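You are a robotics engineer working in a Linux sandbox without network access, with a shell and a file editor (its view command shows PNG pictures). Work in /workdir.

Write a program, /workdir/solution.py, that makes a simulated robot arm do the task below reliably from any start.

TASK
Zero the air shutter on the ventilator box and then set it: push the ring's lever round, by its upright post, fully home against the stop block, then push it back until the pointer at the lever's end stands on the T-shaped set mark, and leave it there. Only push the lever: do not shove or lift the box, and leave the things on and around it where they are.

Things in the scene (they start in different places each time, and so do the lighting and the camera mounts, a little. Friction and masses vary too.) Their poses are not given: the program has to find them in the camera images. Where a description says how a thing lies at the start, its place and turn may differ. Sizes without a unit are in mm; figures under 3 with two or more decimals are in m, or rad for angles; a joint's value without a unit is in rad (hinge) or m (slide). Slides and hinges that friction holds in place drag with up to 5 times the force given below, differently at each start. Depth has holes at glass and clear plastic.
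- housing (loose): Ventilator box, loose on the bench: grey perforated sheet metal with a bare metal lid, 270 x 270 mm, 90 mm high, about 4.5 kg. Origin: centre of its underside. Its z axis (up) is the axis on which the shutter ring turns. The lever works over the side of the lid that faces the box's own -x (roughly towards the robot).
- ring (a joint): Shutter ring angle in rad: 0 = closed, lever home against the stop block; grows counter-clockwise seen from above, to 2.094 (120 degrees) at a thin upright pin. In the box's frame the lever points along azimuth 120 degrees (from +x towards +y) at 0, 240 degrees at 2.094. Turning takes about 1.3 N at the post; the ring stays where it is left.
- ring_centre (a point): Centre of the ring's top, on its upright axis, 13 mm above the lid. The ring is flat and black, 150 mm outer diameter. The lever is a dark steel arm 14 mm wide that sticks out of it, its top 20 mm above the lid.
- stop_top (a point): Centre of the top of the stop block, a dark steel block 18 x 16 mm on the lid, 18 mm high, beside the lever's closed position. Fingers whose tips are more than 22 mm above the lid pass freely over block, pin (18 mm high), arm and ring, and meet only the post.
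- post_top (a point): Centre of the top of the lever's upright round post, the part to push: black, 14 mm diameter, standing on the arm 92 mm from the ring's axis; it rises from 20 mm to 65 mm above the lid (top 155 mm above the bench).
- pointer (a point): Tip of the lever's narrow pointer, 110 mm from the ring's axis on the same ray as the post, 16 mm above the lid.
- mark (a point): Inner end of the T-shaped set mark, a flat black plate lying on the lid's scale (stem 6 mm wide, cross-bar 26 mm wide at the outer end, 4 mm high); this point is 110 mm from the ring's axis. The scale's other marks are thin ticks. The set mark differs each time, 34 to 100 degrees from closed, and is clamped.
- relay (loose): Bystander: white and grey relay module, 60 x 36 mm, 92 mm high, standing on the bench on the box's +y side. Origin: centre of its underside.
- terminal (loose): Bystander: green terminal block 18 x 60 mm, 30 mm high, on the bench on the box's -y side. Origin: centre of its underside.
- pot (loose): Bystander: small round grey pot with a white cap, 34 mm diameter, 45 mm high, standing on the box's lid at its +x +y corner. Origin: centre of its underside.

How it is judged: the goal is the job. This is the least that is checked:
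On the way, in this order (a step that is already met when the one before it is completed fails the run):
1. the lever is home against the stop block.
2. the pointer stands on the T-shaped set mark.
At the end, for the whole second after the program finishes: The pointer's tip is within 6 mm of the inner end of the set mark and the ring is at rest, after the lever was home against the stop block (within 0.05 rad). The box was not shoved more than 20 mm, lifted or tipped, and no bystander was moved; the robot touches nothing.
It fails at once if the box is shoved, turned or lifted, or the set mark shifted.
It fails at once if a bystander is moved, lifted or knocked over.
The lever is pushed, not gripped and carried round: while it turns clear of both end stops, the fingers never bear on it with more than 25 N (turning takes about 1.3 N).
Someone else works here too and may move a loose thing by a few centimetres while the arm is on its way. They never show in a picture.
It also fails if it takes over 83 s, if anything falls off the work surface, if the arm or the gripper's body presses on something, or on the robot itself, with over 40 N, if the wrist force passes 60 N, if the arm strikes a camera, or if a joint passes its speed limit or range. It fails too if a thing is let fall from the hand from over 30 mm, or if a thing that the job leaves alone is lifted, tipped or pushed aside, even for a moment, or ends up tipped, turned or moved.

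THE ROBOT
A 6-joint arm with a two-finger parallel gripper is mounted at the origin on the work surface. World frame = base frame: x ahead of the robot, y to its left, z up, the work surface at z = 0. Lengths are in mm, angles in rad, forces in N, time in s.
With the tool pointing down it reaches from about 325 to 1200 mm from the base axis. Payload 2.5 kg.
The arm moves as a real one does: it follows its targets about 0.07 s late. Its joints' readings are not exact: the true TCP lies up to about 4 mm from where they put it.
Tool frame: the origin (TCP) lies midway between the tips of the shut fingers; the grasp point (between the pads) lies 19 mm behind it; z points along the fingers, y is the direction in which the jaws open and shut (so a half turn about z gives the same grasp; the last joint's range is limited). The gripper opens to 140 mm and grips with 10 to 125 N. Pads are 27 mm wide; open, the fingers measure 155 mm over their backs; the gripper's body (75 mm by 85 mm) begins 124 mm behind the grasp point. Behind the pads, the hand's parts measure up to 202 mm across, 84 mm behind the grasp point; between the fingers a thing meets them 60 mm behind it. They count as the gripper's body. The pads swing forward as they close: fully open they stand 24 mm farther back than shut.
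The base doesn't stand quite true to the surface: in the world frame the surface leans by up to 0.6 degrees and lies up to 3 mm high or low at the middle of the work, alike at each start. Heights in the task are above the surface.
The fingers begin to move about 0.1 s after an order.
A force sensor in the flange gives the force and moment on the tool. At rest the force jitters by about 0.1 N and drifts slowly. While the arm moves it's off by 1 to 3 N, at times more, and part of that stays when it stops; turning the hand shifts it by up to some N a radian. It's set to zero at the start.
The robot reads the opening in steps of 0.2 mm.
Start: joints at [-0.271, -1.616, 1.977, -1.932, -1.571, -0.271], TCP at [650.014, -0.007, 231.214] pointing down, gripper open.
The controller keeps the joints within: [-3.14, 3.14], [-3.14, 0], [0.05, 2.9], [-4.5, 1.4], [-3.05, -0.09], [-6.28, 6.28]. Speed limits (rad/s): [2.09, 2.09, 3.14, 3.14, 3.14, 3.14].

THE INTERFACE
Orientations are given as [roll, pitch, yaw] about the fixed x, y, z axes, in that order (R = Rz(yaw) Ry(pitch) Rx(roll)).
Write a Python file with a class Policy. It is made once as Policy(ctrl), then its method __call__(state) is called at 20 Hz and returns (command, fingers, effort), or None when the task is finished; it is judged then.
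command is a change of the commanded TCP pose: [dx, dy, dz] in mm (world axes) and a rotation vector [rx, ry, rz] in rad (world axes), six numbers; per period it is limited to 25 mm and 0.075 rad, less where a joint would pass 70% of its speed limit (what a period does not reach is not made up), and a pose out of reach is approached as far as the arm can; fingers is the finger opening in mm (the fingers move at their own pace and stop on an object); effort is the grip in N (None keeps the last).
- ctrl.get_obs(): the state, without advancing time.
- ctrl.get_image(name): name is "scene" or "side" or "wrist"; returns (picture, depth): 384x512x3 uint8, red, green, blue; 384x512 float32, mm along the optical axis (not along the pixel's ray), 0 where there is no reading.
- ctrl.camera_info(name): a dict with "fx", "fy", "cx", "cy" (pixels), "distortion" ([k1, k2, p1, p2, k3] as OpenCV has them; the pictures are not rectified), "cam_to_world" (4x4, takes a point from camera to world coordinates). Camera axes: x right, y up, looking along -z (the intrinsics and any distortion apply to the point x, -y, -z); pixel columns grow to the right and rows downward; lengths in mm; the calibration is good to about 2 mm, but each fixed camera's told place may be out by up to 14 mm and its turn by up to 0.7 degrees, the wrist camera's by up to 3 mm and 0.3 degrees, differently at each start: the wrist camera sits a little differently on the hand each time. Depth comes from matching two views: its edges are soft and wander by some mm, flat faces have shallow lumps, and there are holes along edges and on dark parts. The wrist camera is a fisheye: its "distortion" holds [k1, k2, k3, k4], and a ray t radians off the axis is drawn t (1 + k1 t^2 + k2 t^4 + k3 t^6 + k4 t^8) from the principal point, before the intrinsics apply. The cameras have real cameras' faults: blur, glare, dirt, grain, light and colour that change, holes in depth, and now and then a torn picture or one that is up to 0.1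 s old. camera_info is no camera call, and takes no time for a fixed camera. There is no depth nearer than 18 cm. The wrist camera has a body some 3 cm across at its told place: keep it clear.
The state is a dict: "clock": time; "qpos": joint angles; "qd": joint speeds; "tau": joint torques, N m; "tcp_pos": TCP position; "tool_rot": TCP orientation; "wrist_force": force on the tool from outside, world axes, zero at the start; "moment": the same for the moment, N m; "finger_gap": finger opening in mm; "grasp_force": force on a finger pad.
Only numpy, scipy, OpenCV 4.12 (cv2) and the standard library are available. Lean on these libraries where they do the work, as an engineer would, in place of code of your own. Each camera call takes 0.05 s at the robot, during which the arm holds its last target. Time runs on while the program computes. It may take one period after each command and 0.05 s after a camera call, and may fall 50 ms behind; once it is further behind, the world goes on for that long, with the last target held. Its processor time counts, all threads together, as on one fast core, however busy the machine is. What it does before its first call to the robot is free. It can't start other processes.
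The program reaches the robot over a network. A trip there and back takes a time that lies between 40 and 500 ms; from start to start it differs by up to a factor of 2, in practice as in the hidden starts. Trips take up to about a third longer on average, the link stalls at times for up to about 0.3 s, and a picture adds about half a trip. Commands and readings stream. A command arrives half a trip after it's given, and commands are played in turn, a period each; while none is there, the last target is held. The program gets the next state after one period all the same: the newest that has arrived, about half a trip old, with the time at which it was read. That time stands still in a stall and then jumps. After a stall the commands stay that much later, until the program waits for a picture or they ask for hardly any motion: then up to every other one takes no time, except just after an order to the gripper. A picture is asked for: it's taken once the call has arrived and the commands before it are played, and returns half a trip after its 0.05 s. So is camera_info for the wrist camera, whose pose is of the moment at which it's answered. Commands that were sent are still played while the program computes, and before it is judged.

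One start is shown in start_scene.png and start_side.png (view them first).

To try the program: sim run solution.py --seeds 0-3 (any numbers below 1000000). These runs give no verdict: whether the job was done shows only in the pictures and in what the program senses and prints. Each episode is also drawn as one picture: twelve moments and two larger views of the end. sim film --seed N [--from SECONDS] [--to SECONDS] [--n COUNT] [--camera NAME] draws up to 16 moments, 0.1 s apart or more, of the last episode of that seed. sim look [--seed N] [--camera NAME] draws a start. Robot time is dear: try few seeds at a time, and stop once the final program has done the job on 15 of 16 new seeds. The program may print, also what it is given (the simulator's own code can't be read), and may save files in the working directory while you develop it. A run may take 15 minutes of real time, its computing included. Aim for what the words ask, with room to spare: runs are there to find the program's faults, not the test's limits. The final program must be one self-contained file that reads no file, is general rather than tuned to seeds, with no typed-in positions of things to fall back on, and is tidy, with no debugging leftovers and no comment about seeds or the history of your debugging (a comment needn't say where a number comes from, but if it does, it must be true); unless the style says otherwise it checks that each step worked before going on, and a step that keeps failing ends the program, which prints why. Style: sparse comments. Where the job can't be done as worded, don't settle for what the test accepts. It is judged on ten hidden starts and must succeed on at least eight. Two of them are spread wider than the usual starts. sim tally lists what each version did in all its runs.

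View /workdir/start_scene.png

View /workdir/start_side.png

```bash
cd /workdir; ls -la; sim --help; sim run --help; sim look --help; sim film --help; nproc; python3 -c "import matplotlib; print('mpl')"
```

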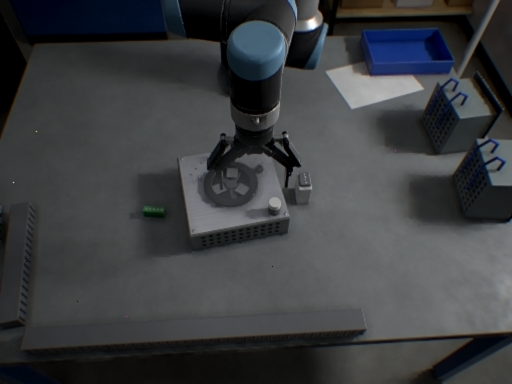

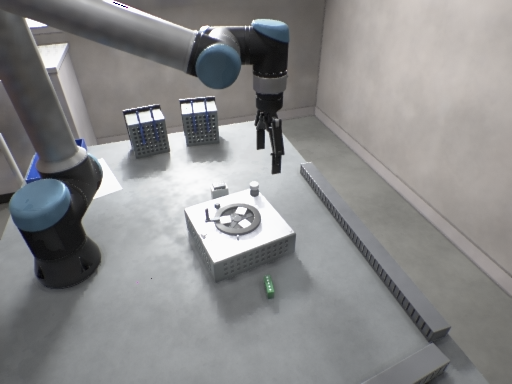

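```text
total 436
drwxr-xr-x  3 agent agent   4096 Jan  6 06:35 .
drwxr-xr-x 23 root  root    4096 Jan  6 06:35 ..
drwxr-xr-x  2 agent agent   4096 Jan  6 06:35 pics
-rw-r--r--  1 agent agent 209669 Jan  1  1970 start_scene.png
-rw-r--r--  1 agent agent 218872 Jan  1  1970 start_side.png
usage: sim [-h] {run,look,film,tally} ...

positional arguments:
  {run,look,film,tally}

options:
  -h, --help            show this help message and exit
usage: sim run [-h] [--seeds SEEDS] [--film] program

positional arguments:
  program

options:
  -h, --help     show this help message and exit
  --seeds SEEDS
  --film
usage: sim look [-h] [--seed SEED] [--camera CAMERA]

options:
  -h, --help       show this help message and exit
  --seed SEED
  --camera CAMERA
usage: sim film [-h] [--seed SEED] [--from START] [--to STOP] [--n N]
                [--camera CAMERA]

options:
  -h, --help       show this help message and exit
  --seed SEED
  --from START
  --to STOP
  --n N
  --camera CAMERA
4
Traceback (most recent call last):
  File "<string>", line 1, in <module>
    import matplotlib; print('mpl')
    ^^^^^^^^^^^^^^^^^
ModuleNotFoundError: No module named 'matplotlib'
```

```bash
cd /workdir; sim look --seed 0 --camera wrist; sim look --seed 1; sim look --seed 2 --camera side; ls pics; sim tally; python3 -c "import cv2,scipy,numpy;print(cv2.__version__,scipy.__version__,numpy.__version__)"
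```

```text
picture: /workdir/pics/look_1.png
picture: /workdir/pics/look_2.png
picture: /workdir/pics/look_3.png
look_1.png
look_2.png
look_3.png
no runs yet
4.12.0 1.16.1 2.3.5
```

View /workdir/pics/look_1.png

View /workdir/pics/look_2.png

View /workdir/pics/look_3.png

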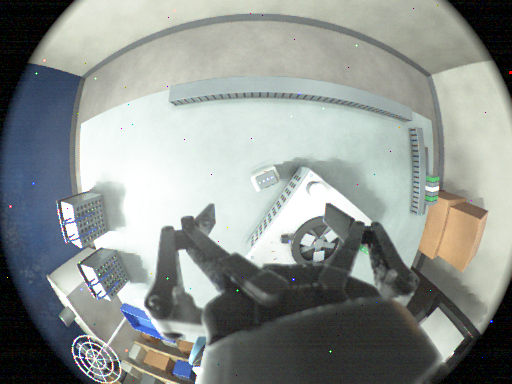

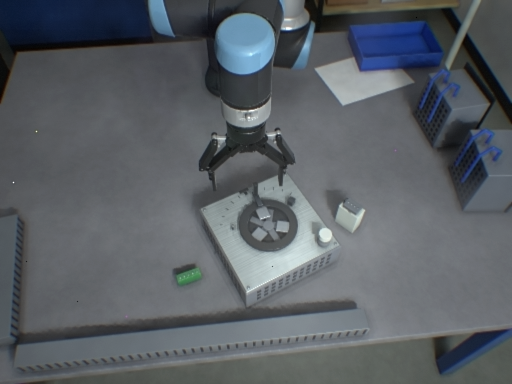

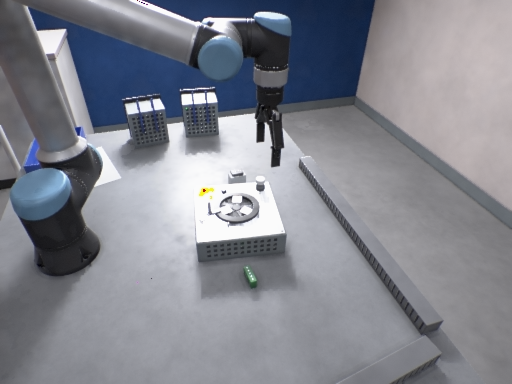

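```bash
cd /workdir; mkdir -p data; cat > probe.py <<'E'
import numpy as np, pickle, time
from scipy.spatial.transform import Rotation as Ro
class Policy:
    def __init__(s, ctrl):
        s.c=ctrl; s.g=s.run(); s.log=[]
    def __call__(s, st):
        s.st=st
        return next(s.g, None)
    def snap(s,names):
        for n in names:
            t=s.c.get_obs()['clock']
            im,d=s.c.get_image(n); ci=s.c.camera_info(n); o=s.c.get_obs()
            print(n,t,o['clock'],o['tcp_pos'])
            s.log.append(dict(n=n,im=im,d=d,ci=ci,st=o))
    def go(s,p,f):
        p=np.array(p,float); d=p-s.p; n=int(np.linalg.norm(d)/10)+2
        for i in range(n): yield np.r_[d/n,0,0,0],f,None
        s.p=p
        for i in range(10): yield np.zeros(6),f,None
    def run(s):
        print(s.st); s.p=np.array(s.st['tcp_pos'])
        s.snap(['scene','side','wrist'])
        for l in s.log: print(l['ci'])
        yield from s.go([450,0,300],0)
        s.snap(['scene','side','wrist'])
        yield from s.go([450,0,200],0)
        s.snap(['wrist'])
        yield from s.go([520,0,200],0)
        s.snap(['wrist'])
        yield from s.go([520,0,200],140)
        s.snap(['wrist'])
        pickle.dump(s.log,open('data/p%d.pkl'%(time.time()*1000),'wb'))
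E
sim run probe.py --seeds 0-1; ls data
```

```text
seed 0: ran (12.75 s)
  peaks (forces smoothed over 0.04 s; joint_speed as a share of its limit): {'wrist_N': 3.01, 'joint_speed': 0.18}
  printed:
    {'clock': 0.0, 'qpos': array([-0.27100491, -1.61630244,  1.97740911, -1.93189835, -1.57080008,
           -0.27101252]), 'qd': array([ 1.14942548e-03, -9.07436101e-04, -3.04730484e-03, -9.83727852e-04,
           -2.97371104e-03,  5.48141212e-05]), 'tau': array([-5.09803285e-02, -3.98638947e+01, -4.47600918e+01, -4.27239947e+00,
            2.40442240e-03,  1.90872564e-03]), 'tcp_pos': array([ 6.50008276e+02, -8.76074541e-03,  2.31208985e+02]), 'tool_rot': array([3.14159028e+00, 5.47701878e-06, 7.60530505e-06]), 'wrist_force': array([0., 0., 0.]), 'moment': array([-6.14389870e-05, -8.64466176e-04,  5.22924580e-04]), 'grasp_force': 0.0, 'finger_gap': 139.97799999999998}
    scene 0.0 0.375 [ 6.50016380e+02 -8.65346548e-03  2.31213994e+02]
    side 0.375 0.9917 [ 6.50012435e+02 -6.80227622e-03  2.31212358e+02]
    wrist 0.9917 1.925 [ 6.50015702e+02 -1.23219357e-02  2.31215427e+02]
    {'fx': 430.112, 'fy': 430.112, 'cx': 255.5, 'cy': 191.5, 'distortion': array([0., 0., 0., 0., 0.]), 'cam_to_world': array([[ 6.57519136e-02, -8.23371243e-01,  5.63681188e-01,
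             1.21738909e+03],
           [ 9.97797691e-01,  4.93034245e-02, -4.43727520e-02,
            -3.21200873e+01],
           [ 8.74383512e-03,  5.65357381e-01,  8.24799720e-01,
             1.07316311e+03],
           [ 0.00000000e+00,  0.00000000e+00,  0.00000000e+00,
             1.00000000e+00]])}
    {'fx': 349.00800000000004, 'fy': 348.10400000000004, 'cx': 247.98000000000002, 'cy': 193.44400000000002, 'distortion': array([-0.05142,  0.05377, -0.00019,  0.00067, -0.01749]), 'cam_to_world': array([[ 9.64670256e-01,  1.57835080e-01, -2.10948772e-01,
             3.38482572e+02],
           [-2.63439974e-01,  5.67944615e-01, -7.79768103e-01,
            -8.84512001e+02],
           [-3.26754177e-03,  8.07791435e-01,  5.89459347e-01,
             7.80739457e+02],
           [ 0.00000000e+00,  0.00000000e+00,  0.00000000e+00,
             1.00000000e+00]])}
    {'fx': 170.4, 'fy': 170.48000000000002, 'cx': 255.5, 'cy': 191.5, 'distortion': array([-0.0129, -0.0052,  0.    ,  0.    ]), 'cam_to_world': array([[ 9.60728225e-04,  9.79818506e-01,  1.99886897e-01,
             7.15068182e+02],
           [-9.99998898e-01,  1.16763758e-03, -9.17247460e-04,
             1.95095867e+01],
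           [-1.13213149e-03, -1.99885795e-01,  9.79818548e-01,
             4.56470659e+02],
           [ 0.00000000e+00,  0.00000000e+00,  0.00000000e+00,
             1.00000000e+00]])}
    scene 3.5083 4.125 [ 4.50005117e+02 -3.72734632e-04  3.00007622e+02]
    side 4.125 4.7833 [4.50009099e+02 6.55719353e-03 3.00007262e+02]
    wrist 4.7833 5.7667 [4.50006734e+02 1.25043931e-03 3.00008242e+02]
    wrist 6.8833 7.8333 [ 4.50003502e+02 -5.62925150e-03  2.00004880e+02]
    wrist 8.7417 9.7 [5.20007047e+02 9.33527801e-04 2.00000555e+02]
    wrist 10.3083 11.2917 [5.20003700e+02 1.71843172e-03 2.00007438e+02]
seed 1: ran (11.52 s)
  peaks (forces smoothed over 0.04 s; joint_speed as a share of its limit): {'wrist_N': 2.99, 'joint_speed': 0.18}
  printed:
    {'clock': 0.0, 'qpos': array([-0.2709991 , -1.61629712,  1.97740101, -1.93190414, -1.57079844,
           -0.27099715]), 'qd': array([-7.14675599e-04,  4.06625154e-04, -2.64972422e-03,  2.59845837e-05,
            2.21350040e-03,  2.40688160e-03]), 'tau': array([-4.99564708e-02, -3.98700860e+01, -4.47577550e+01, -4.27169830e+00,
            7.62177319e-03,  4.41689689e-03]), 'tcp_pos': array([ 6.50015087e+02, -6.26360263e-03,  2.31211644e+02]), 'tool_rot': array([ 3.14158957e+00, -3.20941483e-06, -1.95058854e-06]), 'wrist_force': array([0., 0., 0.]), 'moment': array([0.01001965, 0.00667938, 0.00377552]), 'grasp_force': 0.0, 'finger_gap': 139.97799999999998}
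    scene 0.0 0.325 [ 6.50014414e+02 -5.90613752e-03  2.31212798e+02]
    side 0.325 0.8333 [ 6.50016825e+02 -3.19112735e-03  2.31215900e+02]
    wrist 0.8333 1.65 [ 6.50013061e+02 -5.97236089e-03  2.31214071e+02]
    {'fx': 430.112, 'fy': 430.112, 'cx': 255.5, 'cy': 191.5, 'distortion': array([0., 0., 0., 0., 0.]), 'cam_to_world': array([[ 1.06208544e-01, -8.13184354e-01,  5.72233302e-01,
             1.22343340e+03],
           [ 9.94305617e-01,  8.18067325e-02, -6.82934678e-02,
            -5.12395441e+01],
           [ 8.72264284e-03,  5.76228136e-01,  8.17242345e-01,
             1.02711642e+03],
           [ 0.00000000e+00,  0.00000000e+00,  0.00000000e+00,
             1.00000000e+00]])}
    {'fx': 349.00800000000004, 'fy': 348.10400000000004, 'cx': 247.98000000000002, 'cy': 193.44400000000002, 'distortion': array([-0.05142,  0.05377, -0.00019,  0.00067, -0.01749]), 'cam_to_world': array([[ 9.57670942e-01,  1.94803002e-01, -2.11939040e-01,
             3.38342589e+02],
           [-2.86414377e-01,  5.70980746e-01, -7.69381435e-01,
            -8.71000515e+02],
           [-2.88647012e-02,  7.97516632e-01,  6.02606050e-01,
             7.96107549e+02],
           [ 0.00000000e+00,  0.00000000e+00,  0.00000000e+00,
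             1.00000000e+00]])}
    {'fx': 170.4, 'fy': 170.48000000000002, 'cx': 255.5, 'cy': 191.5, 'distortion': array([-0.0129, -0.0052,  0.    ,  0.    ]), 'cam_to_world': array([[ 9.60888810e-04,  9.79818483e-01,  1.99887012e-01,
             7.15067551e+02],
           [-9.99998897e-01,  1.16779502e-03, -9.17215122e-04,
             1.95052689e+01],
           [-1.13213139e-03, -1.99885910e-01,  9.79818525e-01,
             4.56474131e+02],
           [ 0.00000000e+00,  0.00000000e+00,  0.00000000e+00,
             1.00000000e+00]])}
    scene 3.3 3.7917 [ 4.49997659e+02 -1.75572005e-03  2.99996906e+02]
    side 3.7917 4.25 [4.49996325e+02 2.67487108e-05 2.99997702e+02]
    wrist 4.25 5.0583 [4.49998798e+02 2.20976893e-03 3.00002538e+02]
    wrist 6.1417 6.95 [4.49999719e+02 1.62449494e-03 2.00004003e+02]
    wrist 7.9 8.675 [ 5.20001455e+02 -8.18358202e-04  2.00001519e+02]
    wrist 9.2667 10.0833 [ 5.19997413e+02 -5.16846937e-03  1.99997866e+02]
seed 0 drawn, picture: /workdir/pics/film_2_0.png
seed 1 drawn, picture: /workdir/pics/film_2_1.png
2 run
p1799217373027.pkl
p1799217373948.pkl
```

```bash
cd /workdir; cat > v.py <<'E'
import pickle,glob,cv2,numpy as np
for k,f in enumerate(sorted(glob.glob('data/p*.pkl'))):
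    L=pickle.load(open(f,'rb'))
    rows=[]
    for i in [3,4,5,6,7]:
        l=L[i]; d=l['d']
        lo,hi=(700,1500) if l['n']!='wrist' else (200,550)
        dv=cv2.applyColorMap(np.clip((d-lo)/(hi-lo)*255,0,255).astype('u1'),cv2.COLORMAP_TURBO); dv[d==0]=0
        rows.append(np.hstack([l['im'][...,::-1],dv]))
    cv2.imwrite(f'pics/a{k}.png',np.vstack(rows))
E
python3 v.py
```

View /workdir/pics/a0.png

View /workdir/pics/a1.png

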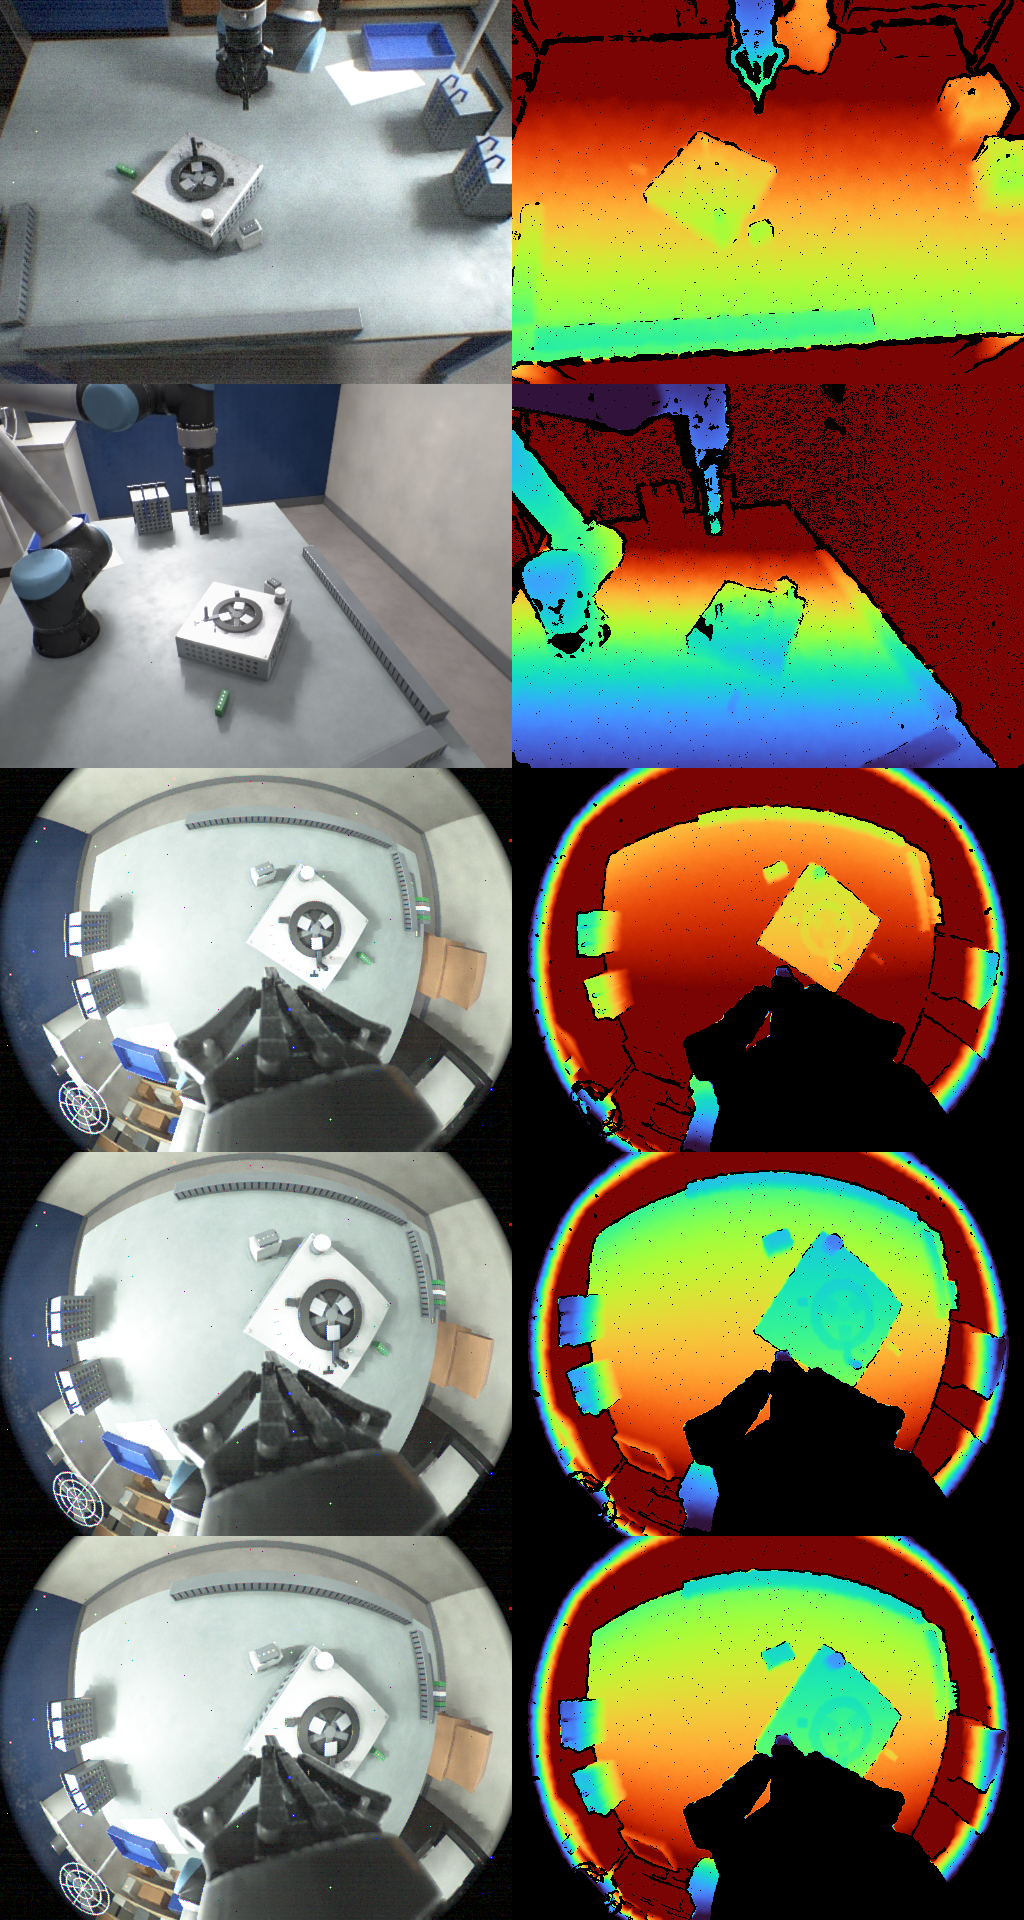

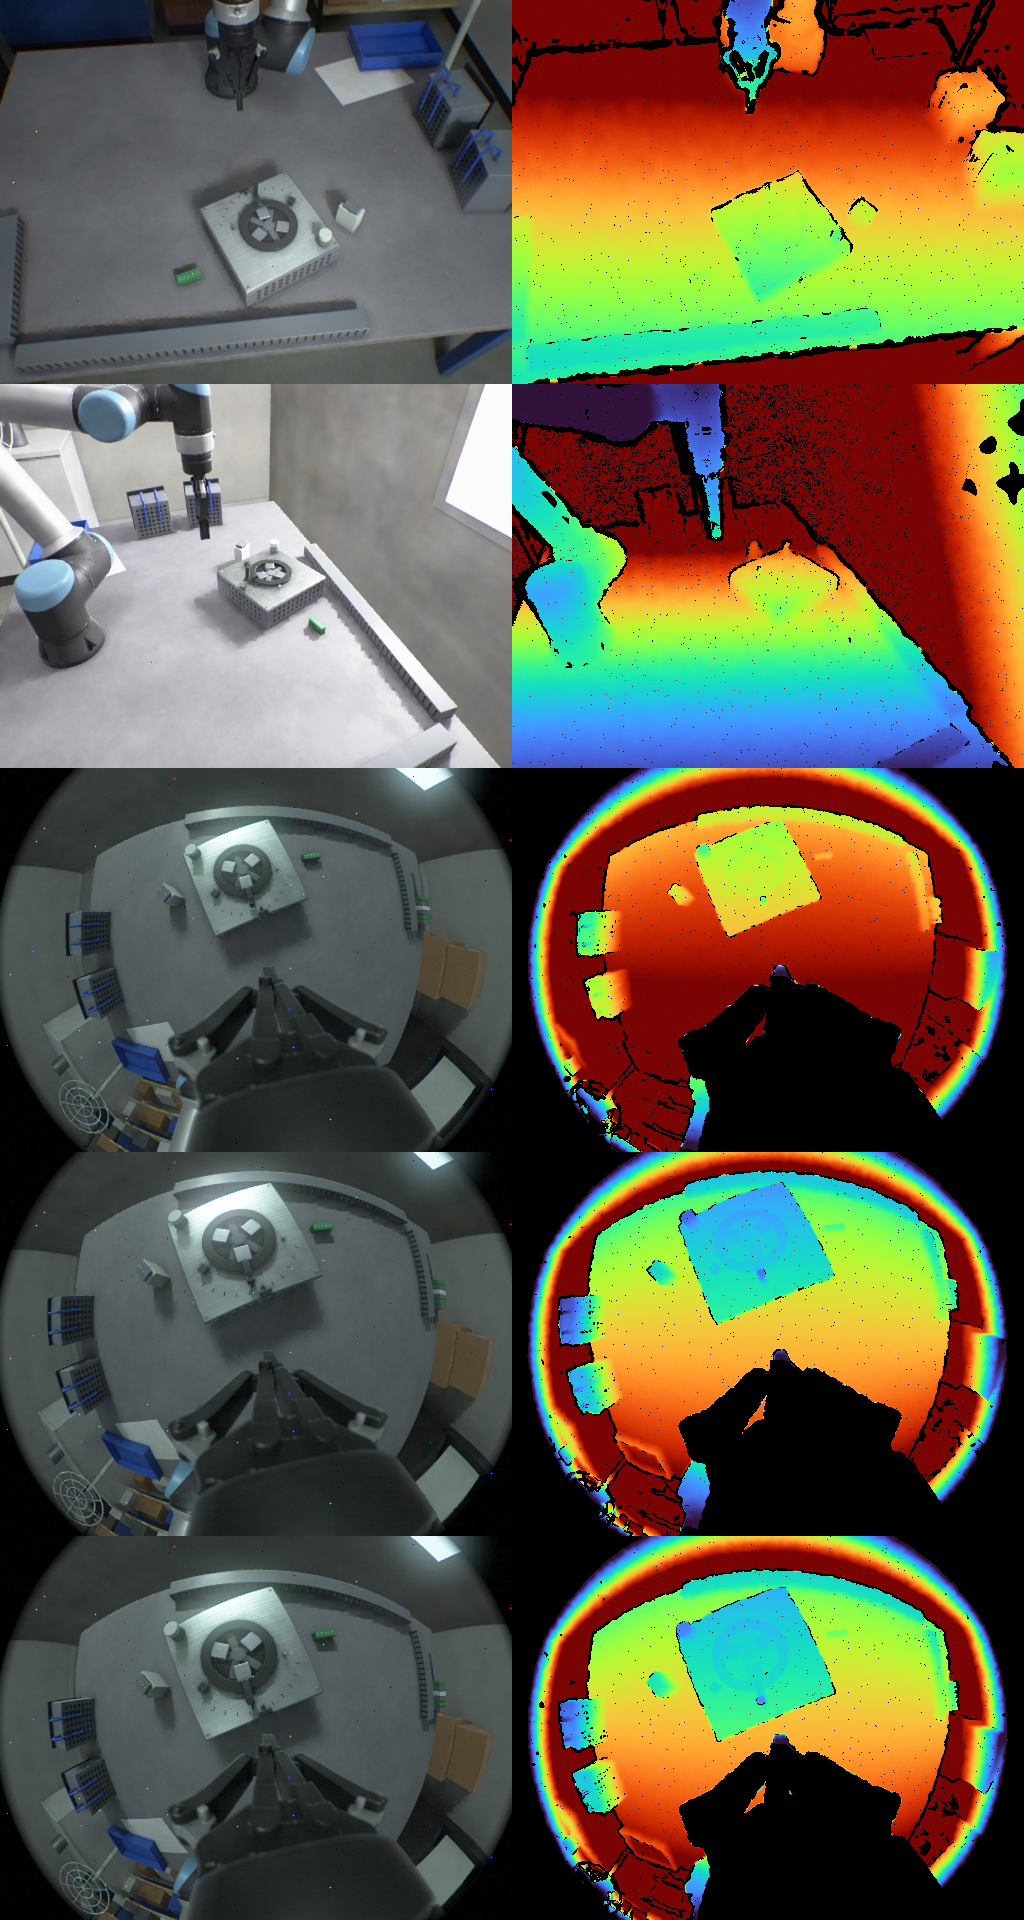

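```bash
cd /workdir; cat > geo.py <<'E'
import numpy as np, cv2
from scipy import ndimage as ndi
class View:
    def __init__(s,name,im,d,ci):
        s.fish=name=='wrist'; s.im=im; s.d=d
        s.K=np.array([[ci['fx'],0,ci['cx']],[0,ci['fy'],ci['cy']],[0,0,1.]]); s.D=np.array(ci['distortion'],float)
        T=np.array(ci['cam_to_world']); s.R=T[:3,:3]*[1,-1,-1]; s.o=T[:3,3]
    def proj(s,P):
        q=(P.reshape(-1,3)-s.o)@s.R
        if s.fish: uv=cv2.fisheye.distortPoints((q[:,:2]/q[:,2:])[None],s.K,s.D[:4])
        else: uv=cv2.projectPoints(q,np.zeros(3),np.zeros(3),s.K,s.D)[0]
        return uv.reshape(P.shape[:-1]+(2,))
    def cloud(s):
        v,u=np.nonzero(s.d>0); uv=np.c_[u,v].astype(float)[None]
        n=(cv2.fisheye.undistortPoints(uv,s.K,s.D[:4]) if s.fish else cv2.undistortPoints(uv,s.K,s.D)).reshape(-1,2)
        ok=np.hypot(*n.T)<2.2
        return ((np.c_[n,np.ones(len(n))]*s.d[v,u][:,None])@s.R.T+s.o)[ok]
    def ortho(s,c,z,h=160,res=.5):
        g=np.arange(-h,h,res); X,Y=np.meshgrid(-g,-g,indexing='ij')
        uv=s.proj(np.dstack([X+c[0],Y+c[1],0*X+z])).astype('f4')
        return cv2.remap(s.im,uv,None,cv2.INTER_CUBIC)
E
cat > v.py <<'E'
import pickle,glob,cv2,numpy as np
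from geo import *
rows=[]
for k,f in enumerate(sorted(glob.glob('data/p*.pkl'))):
    L=pickle.load(open(f,'rb'))
    for i,l in enumerate(L):
        v=View(l['n'],l['im'],l['d'],l['ci']); P=v.cloud()
        m=(abs(P[:,2]-90)<20)&(P[:,0]>350)&(P[:,0]<1000)&(abs(P[:,1])<350)
        g=np.zeros((300,300),'u1'); ij=((P[m,:2]-[0,-600])/4).astype(int); g[ij[:,0],ij[:,1]]=1
        g=cv2.morphologyEx(g,cv2.MORPH_CLOSE,np.ones((3,3)));g=cv2.morphologyEx(g,cv2.MORPH_OPEN,np.ones((5,5)))
        lab,n=ndi.label(g); b=np.argmax(np.bincount(lab.ravel())[1:])+1
        r=cv2.minAreaRect(np.argwhere(lab==b).astype('f4')); c=np.array(r[0])*4+[2,-598]
        rr=np.hypot(*(P[:,:2]-c).T); q=P[(rr>85)&(rr<125)&(abs(P[:,2]-90)<20)]
        t=P[(rr>220)&(rr<300)&(abs(P[:,2])<20)]
        print(k,l['n'],c.round(1),np.round(r[1])*4,round(r[2],1),'lid',np.median(q[:,2]).round(1),q[:,2].std().round(1),'table',np.median(t[:,2]).round(1))
        if i in(6,7,8) and (k,i)in[(0,6),(1,7)]: rows.append(v.ortho(c,90,170,.4)[...,::-1])
cv2.imwrite('pics/b.png',np.hstack(rows))
E
python3 v.py
```

View /workdir/pics/b.png

```text
0 scene [ 496.9 -142.7] [292. 288.] 56.9 lid 101.6 3.2 table 11.0
0 side [ 505.8 -138.6] [284. 276.] 55.0 lid 86.3 3.5 table -4.0
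0 wrist [ 527.2 -110.2] [212. 272.] 56.3 lid 91.8 5.2 table 1.4
0 scene [ 494.2 -135.6] [296. 292.] 55.8 lid 101.5 3.2 table 11.8
0 side [ 506.6 -137.1] [288. 276.] 56.3 lid 86.4 3.6 table -4.0
0 wrist [ 508.9 -139.2] [280. 276.] 57.6 lid 92.0 2.3 table 2.1
0 wrist [ 509.7 -142.1] [284. 280.] 58.0 lid 92.0 2.5 table 2.0
0 wrist [ 511.  -143.6] [288. 272.] 58.0 lid 91.7 2.6 table 1.8
0 wrist [ 507.2 -141.2] [288. 280.] 57.4 lid 91.9 2.3 table 2.0
1 scene [672.8  48. ] [272. 268.] 21.4 lid 77.6 4.5 table -12.7
1 side [665.2  38.7] [272. 276.] 22.0 lid 80.8 4.5 table -7.8
1 wrist [660.9  53.2] [280. 280.] 23.2 lid 89.7 1.6 table -0.5
1 scene [671.2  47.9] [272. 268.] 22.0 lid 77.9 4.2 table -11.9
1 side [668.9  38.1] [276. 276.] 21.4 lid 81.0 4.6 table -7.5
1 wrist [665.  57.] [276. 280.] 23.2 lid 89.4 2.7 table -0.4
1 wrist [667.3  56.3] [284. 280.] 23.2 lid 89.8 2.7 table 0.1
1 wrist [665.   56.4] [280. 280.] 23.2 lid 89.9 2.6 table -0.1
1 wrist [665.  55.] [280. 280.] 22.5 lid 89.9 2.5 table -0.0
```

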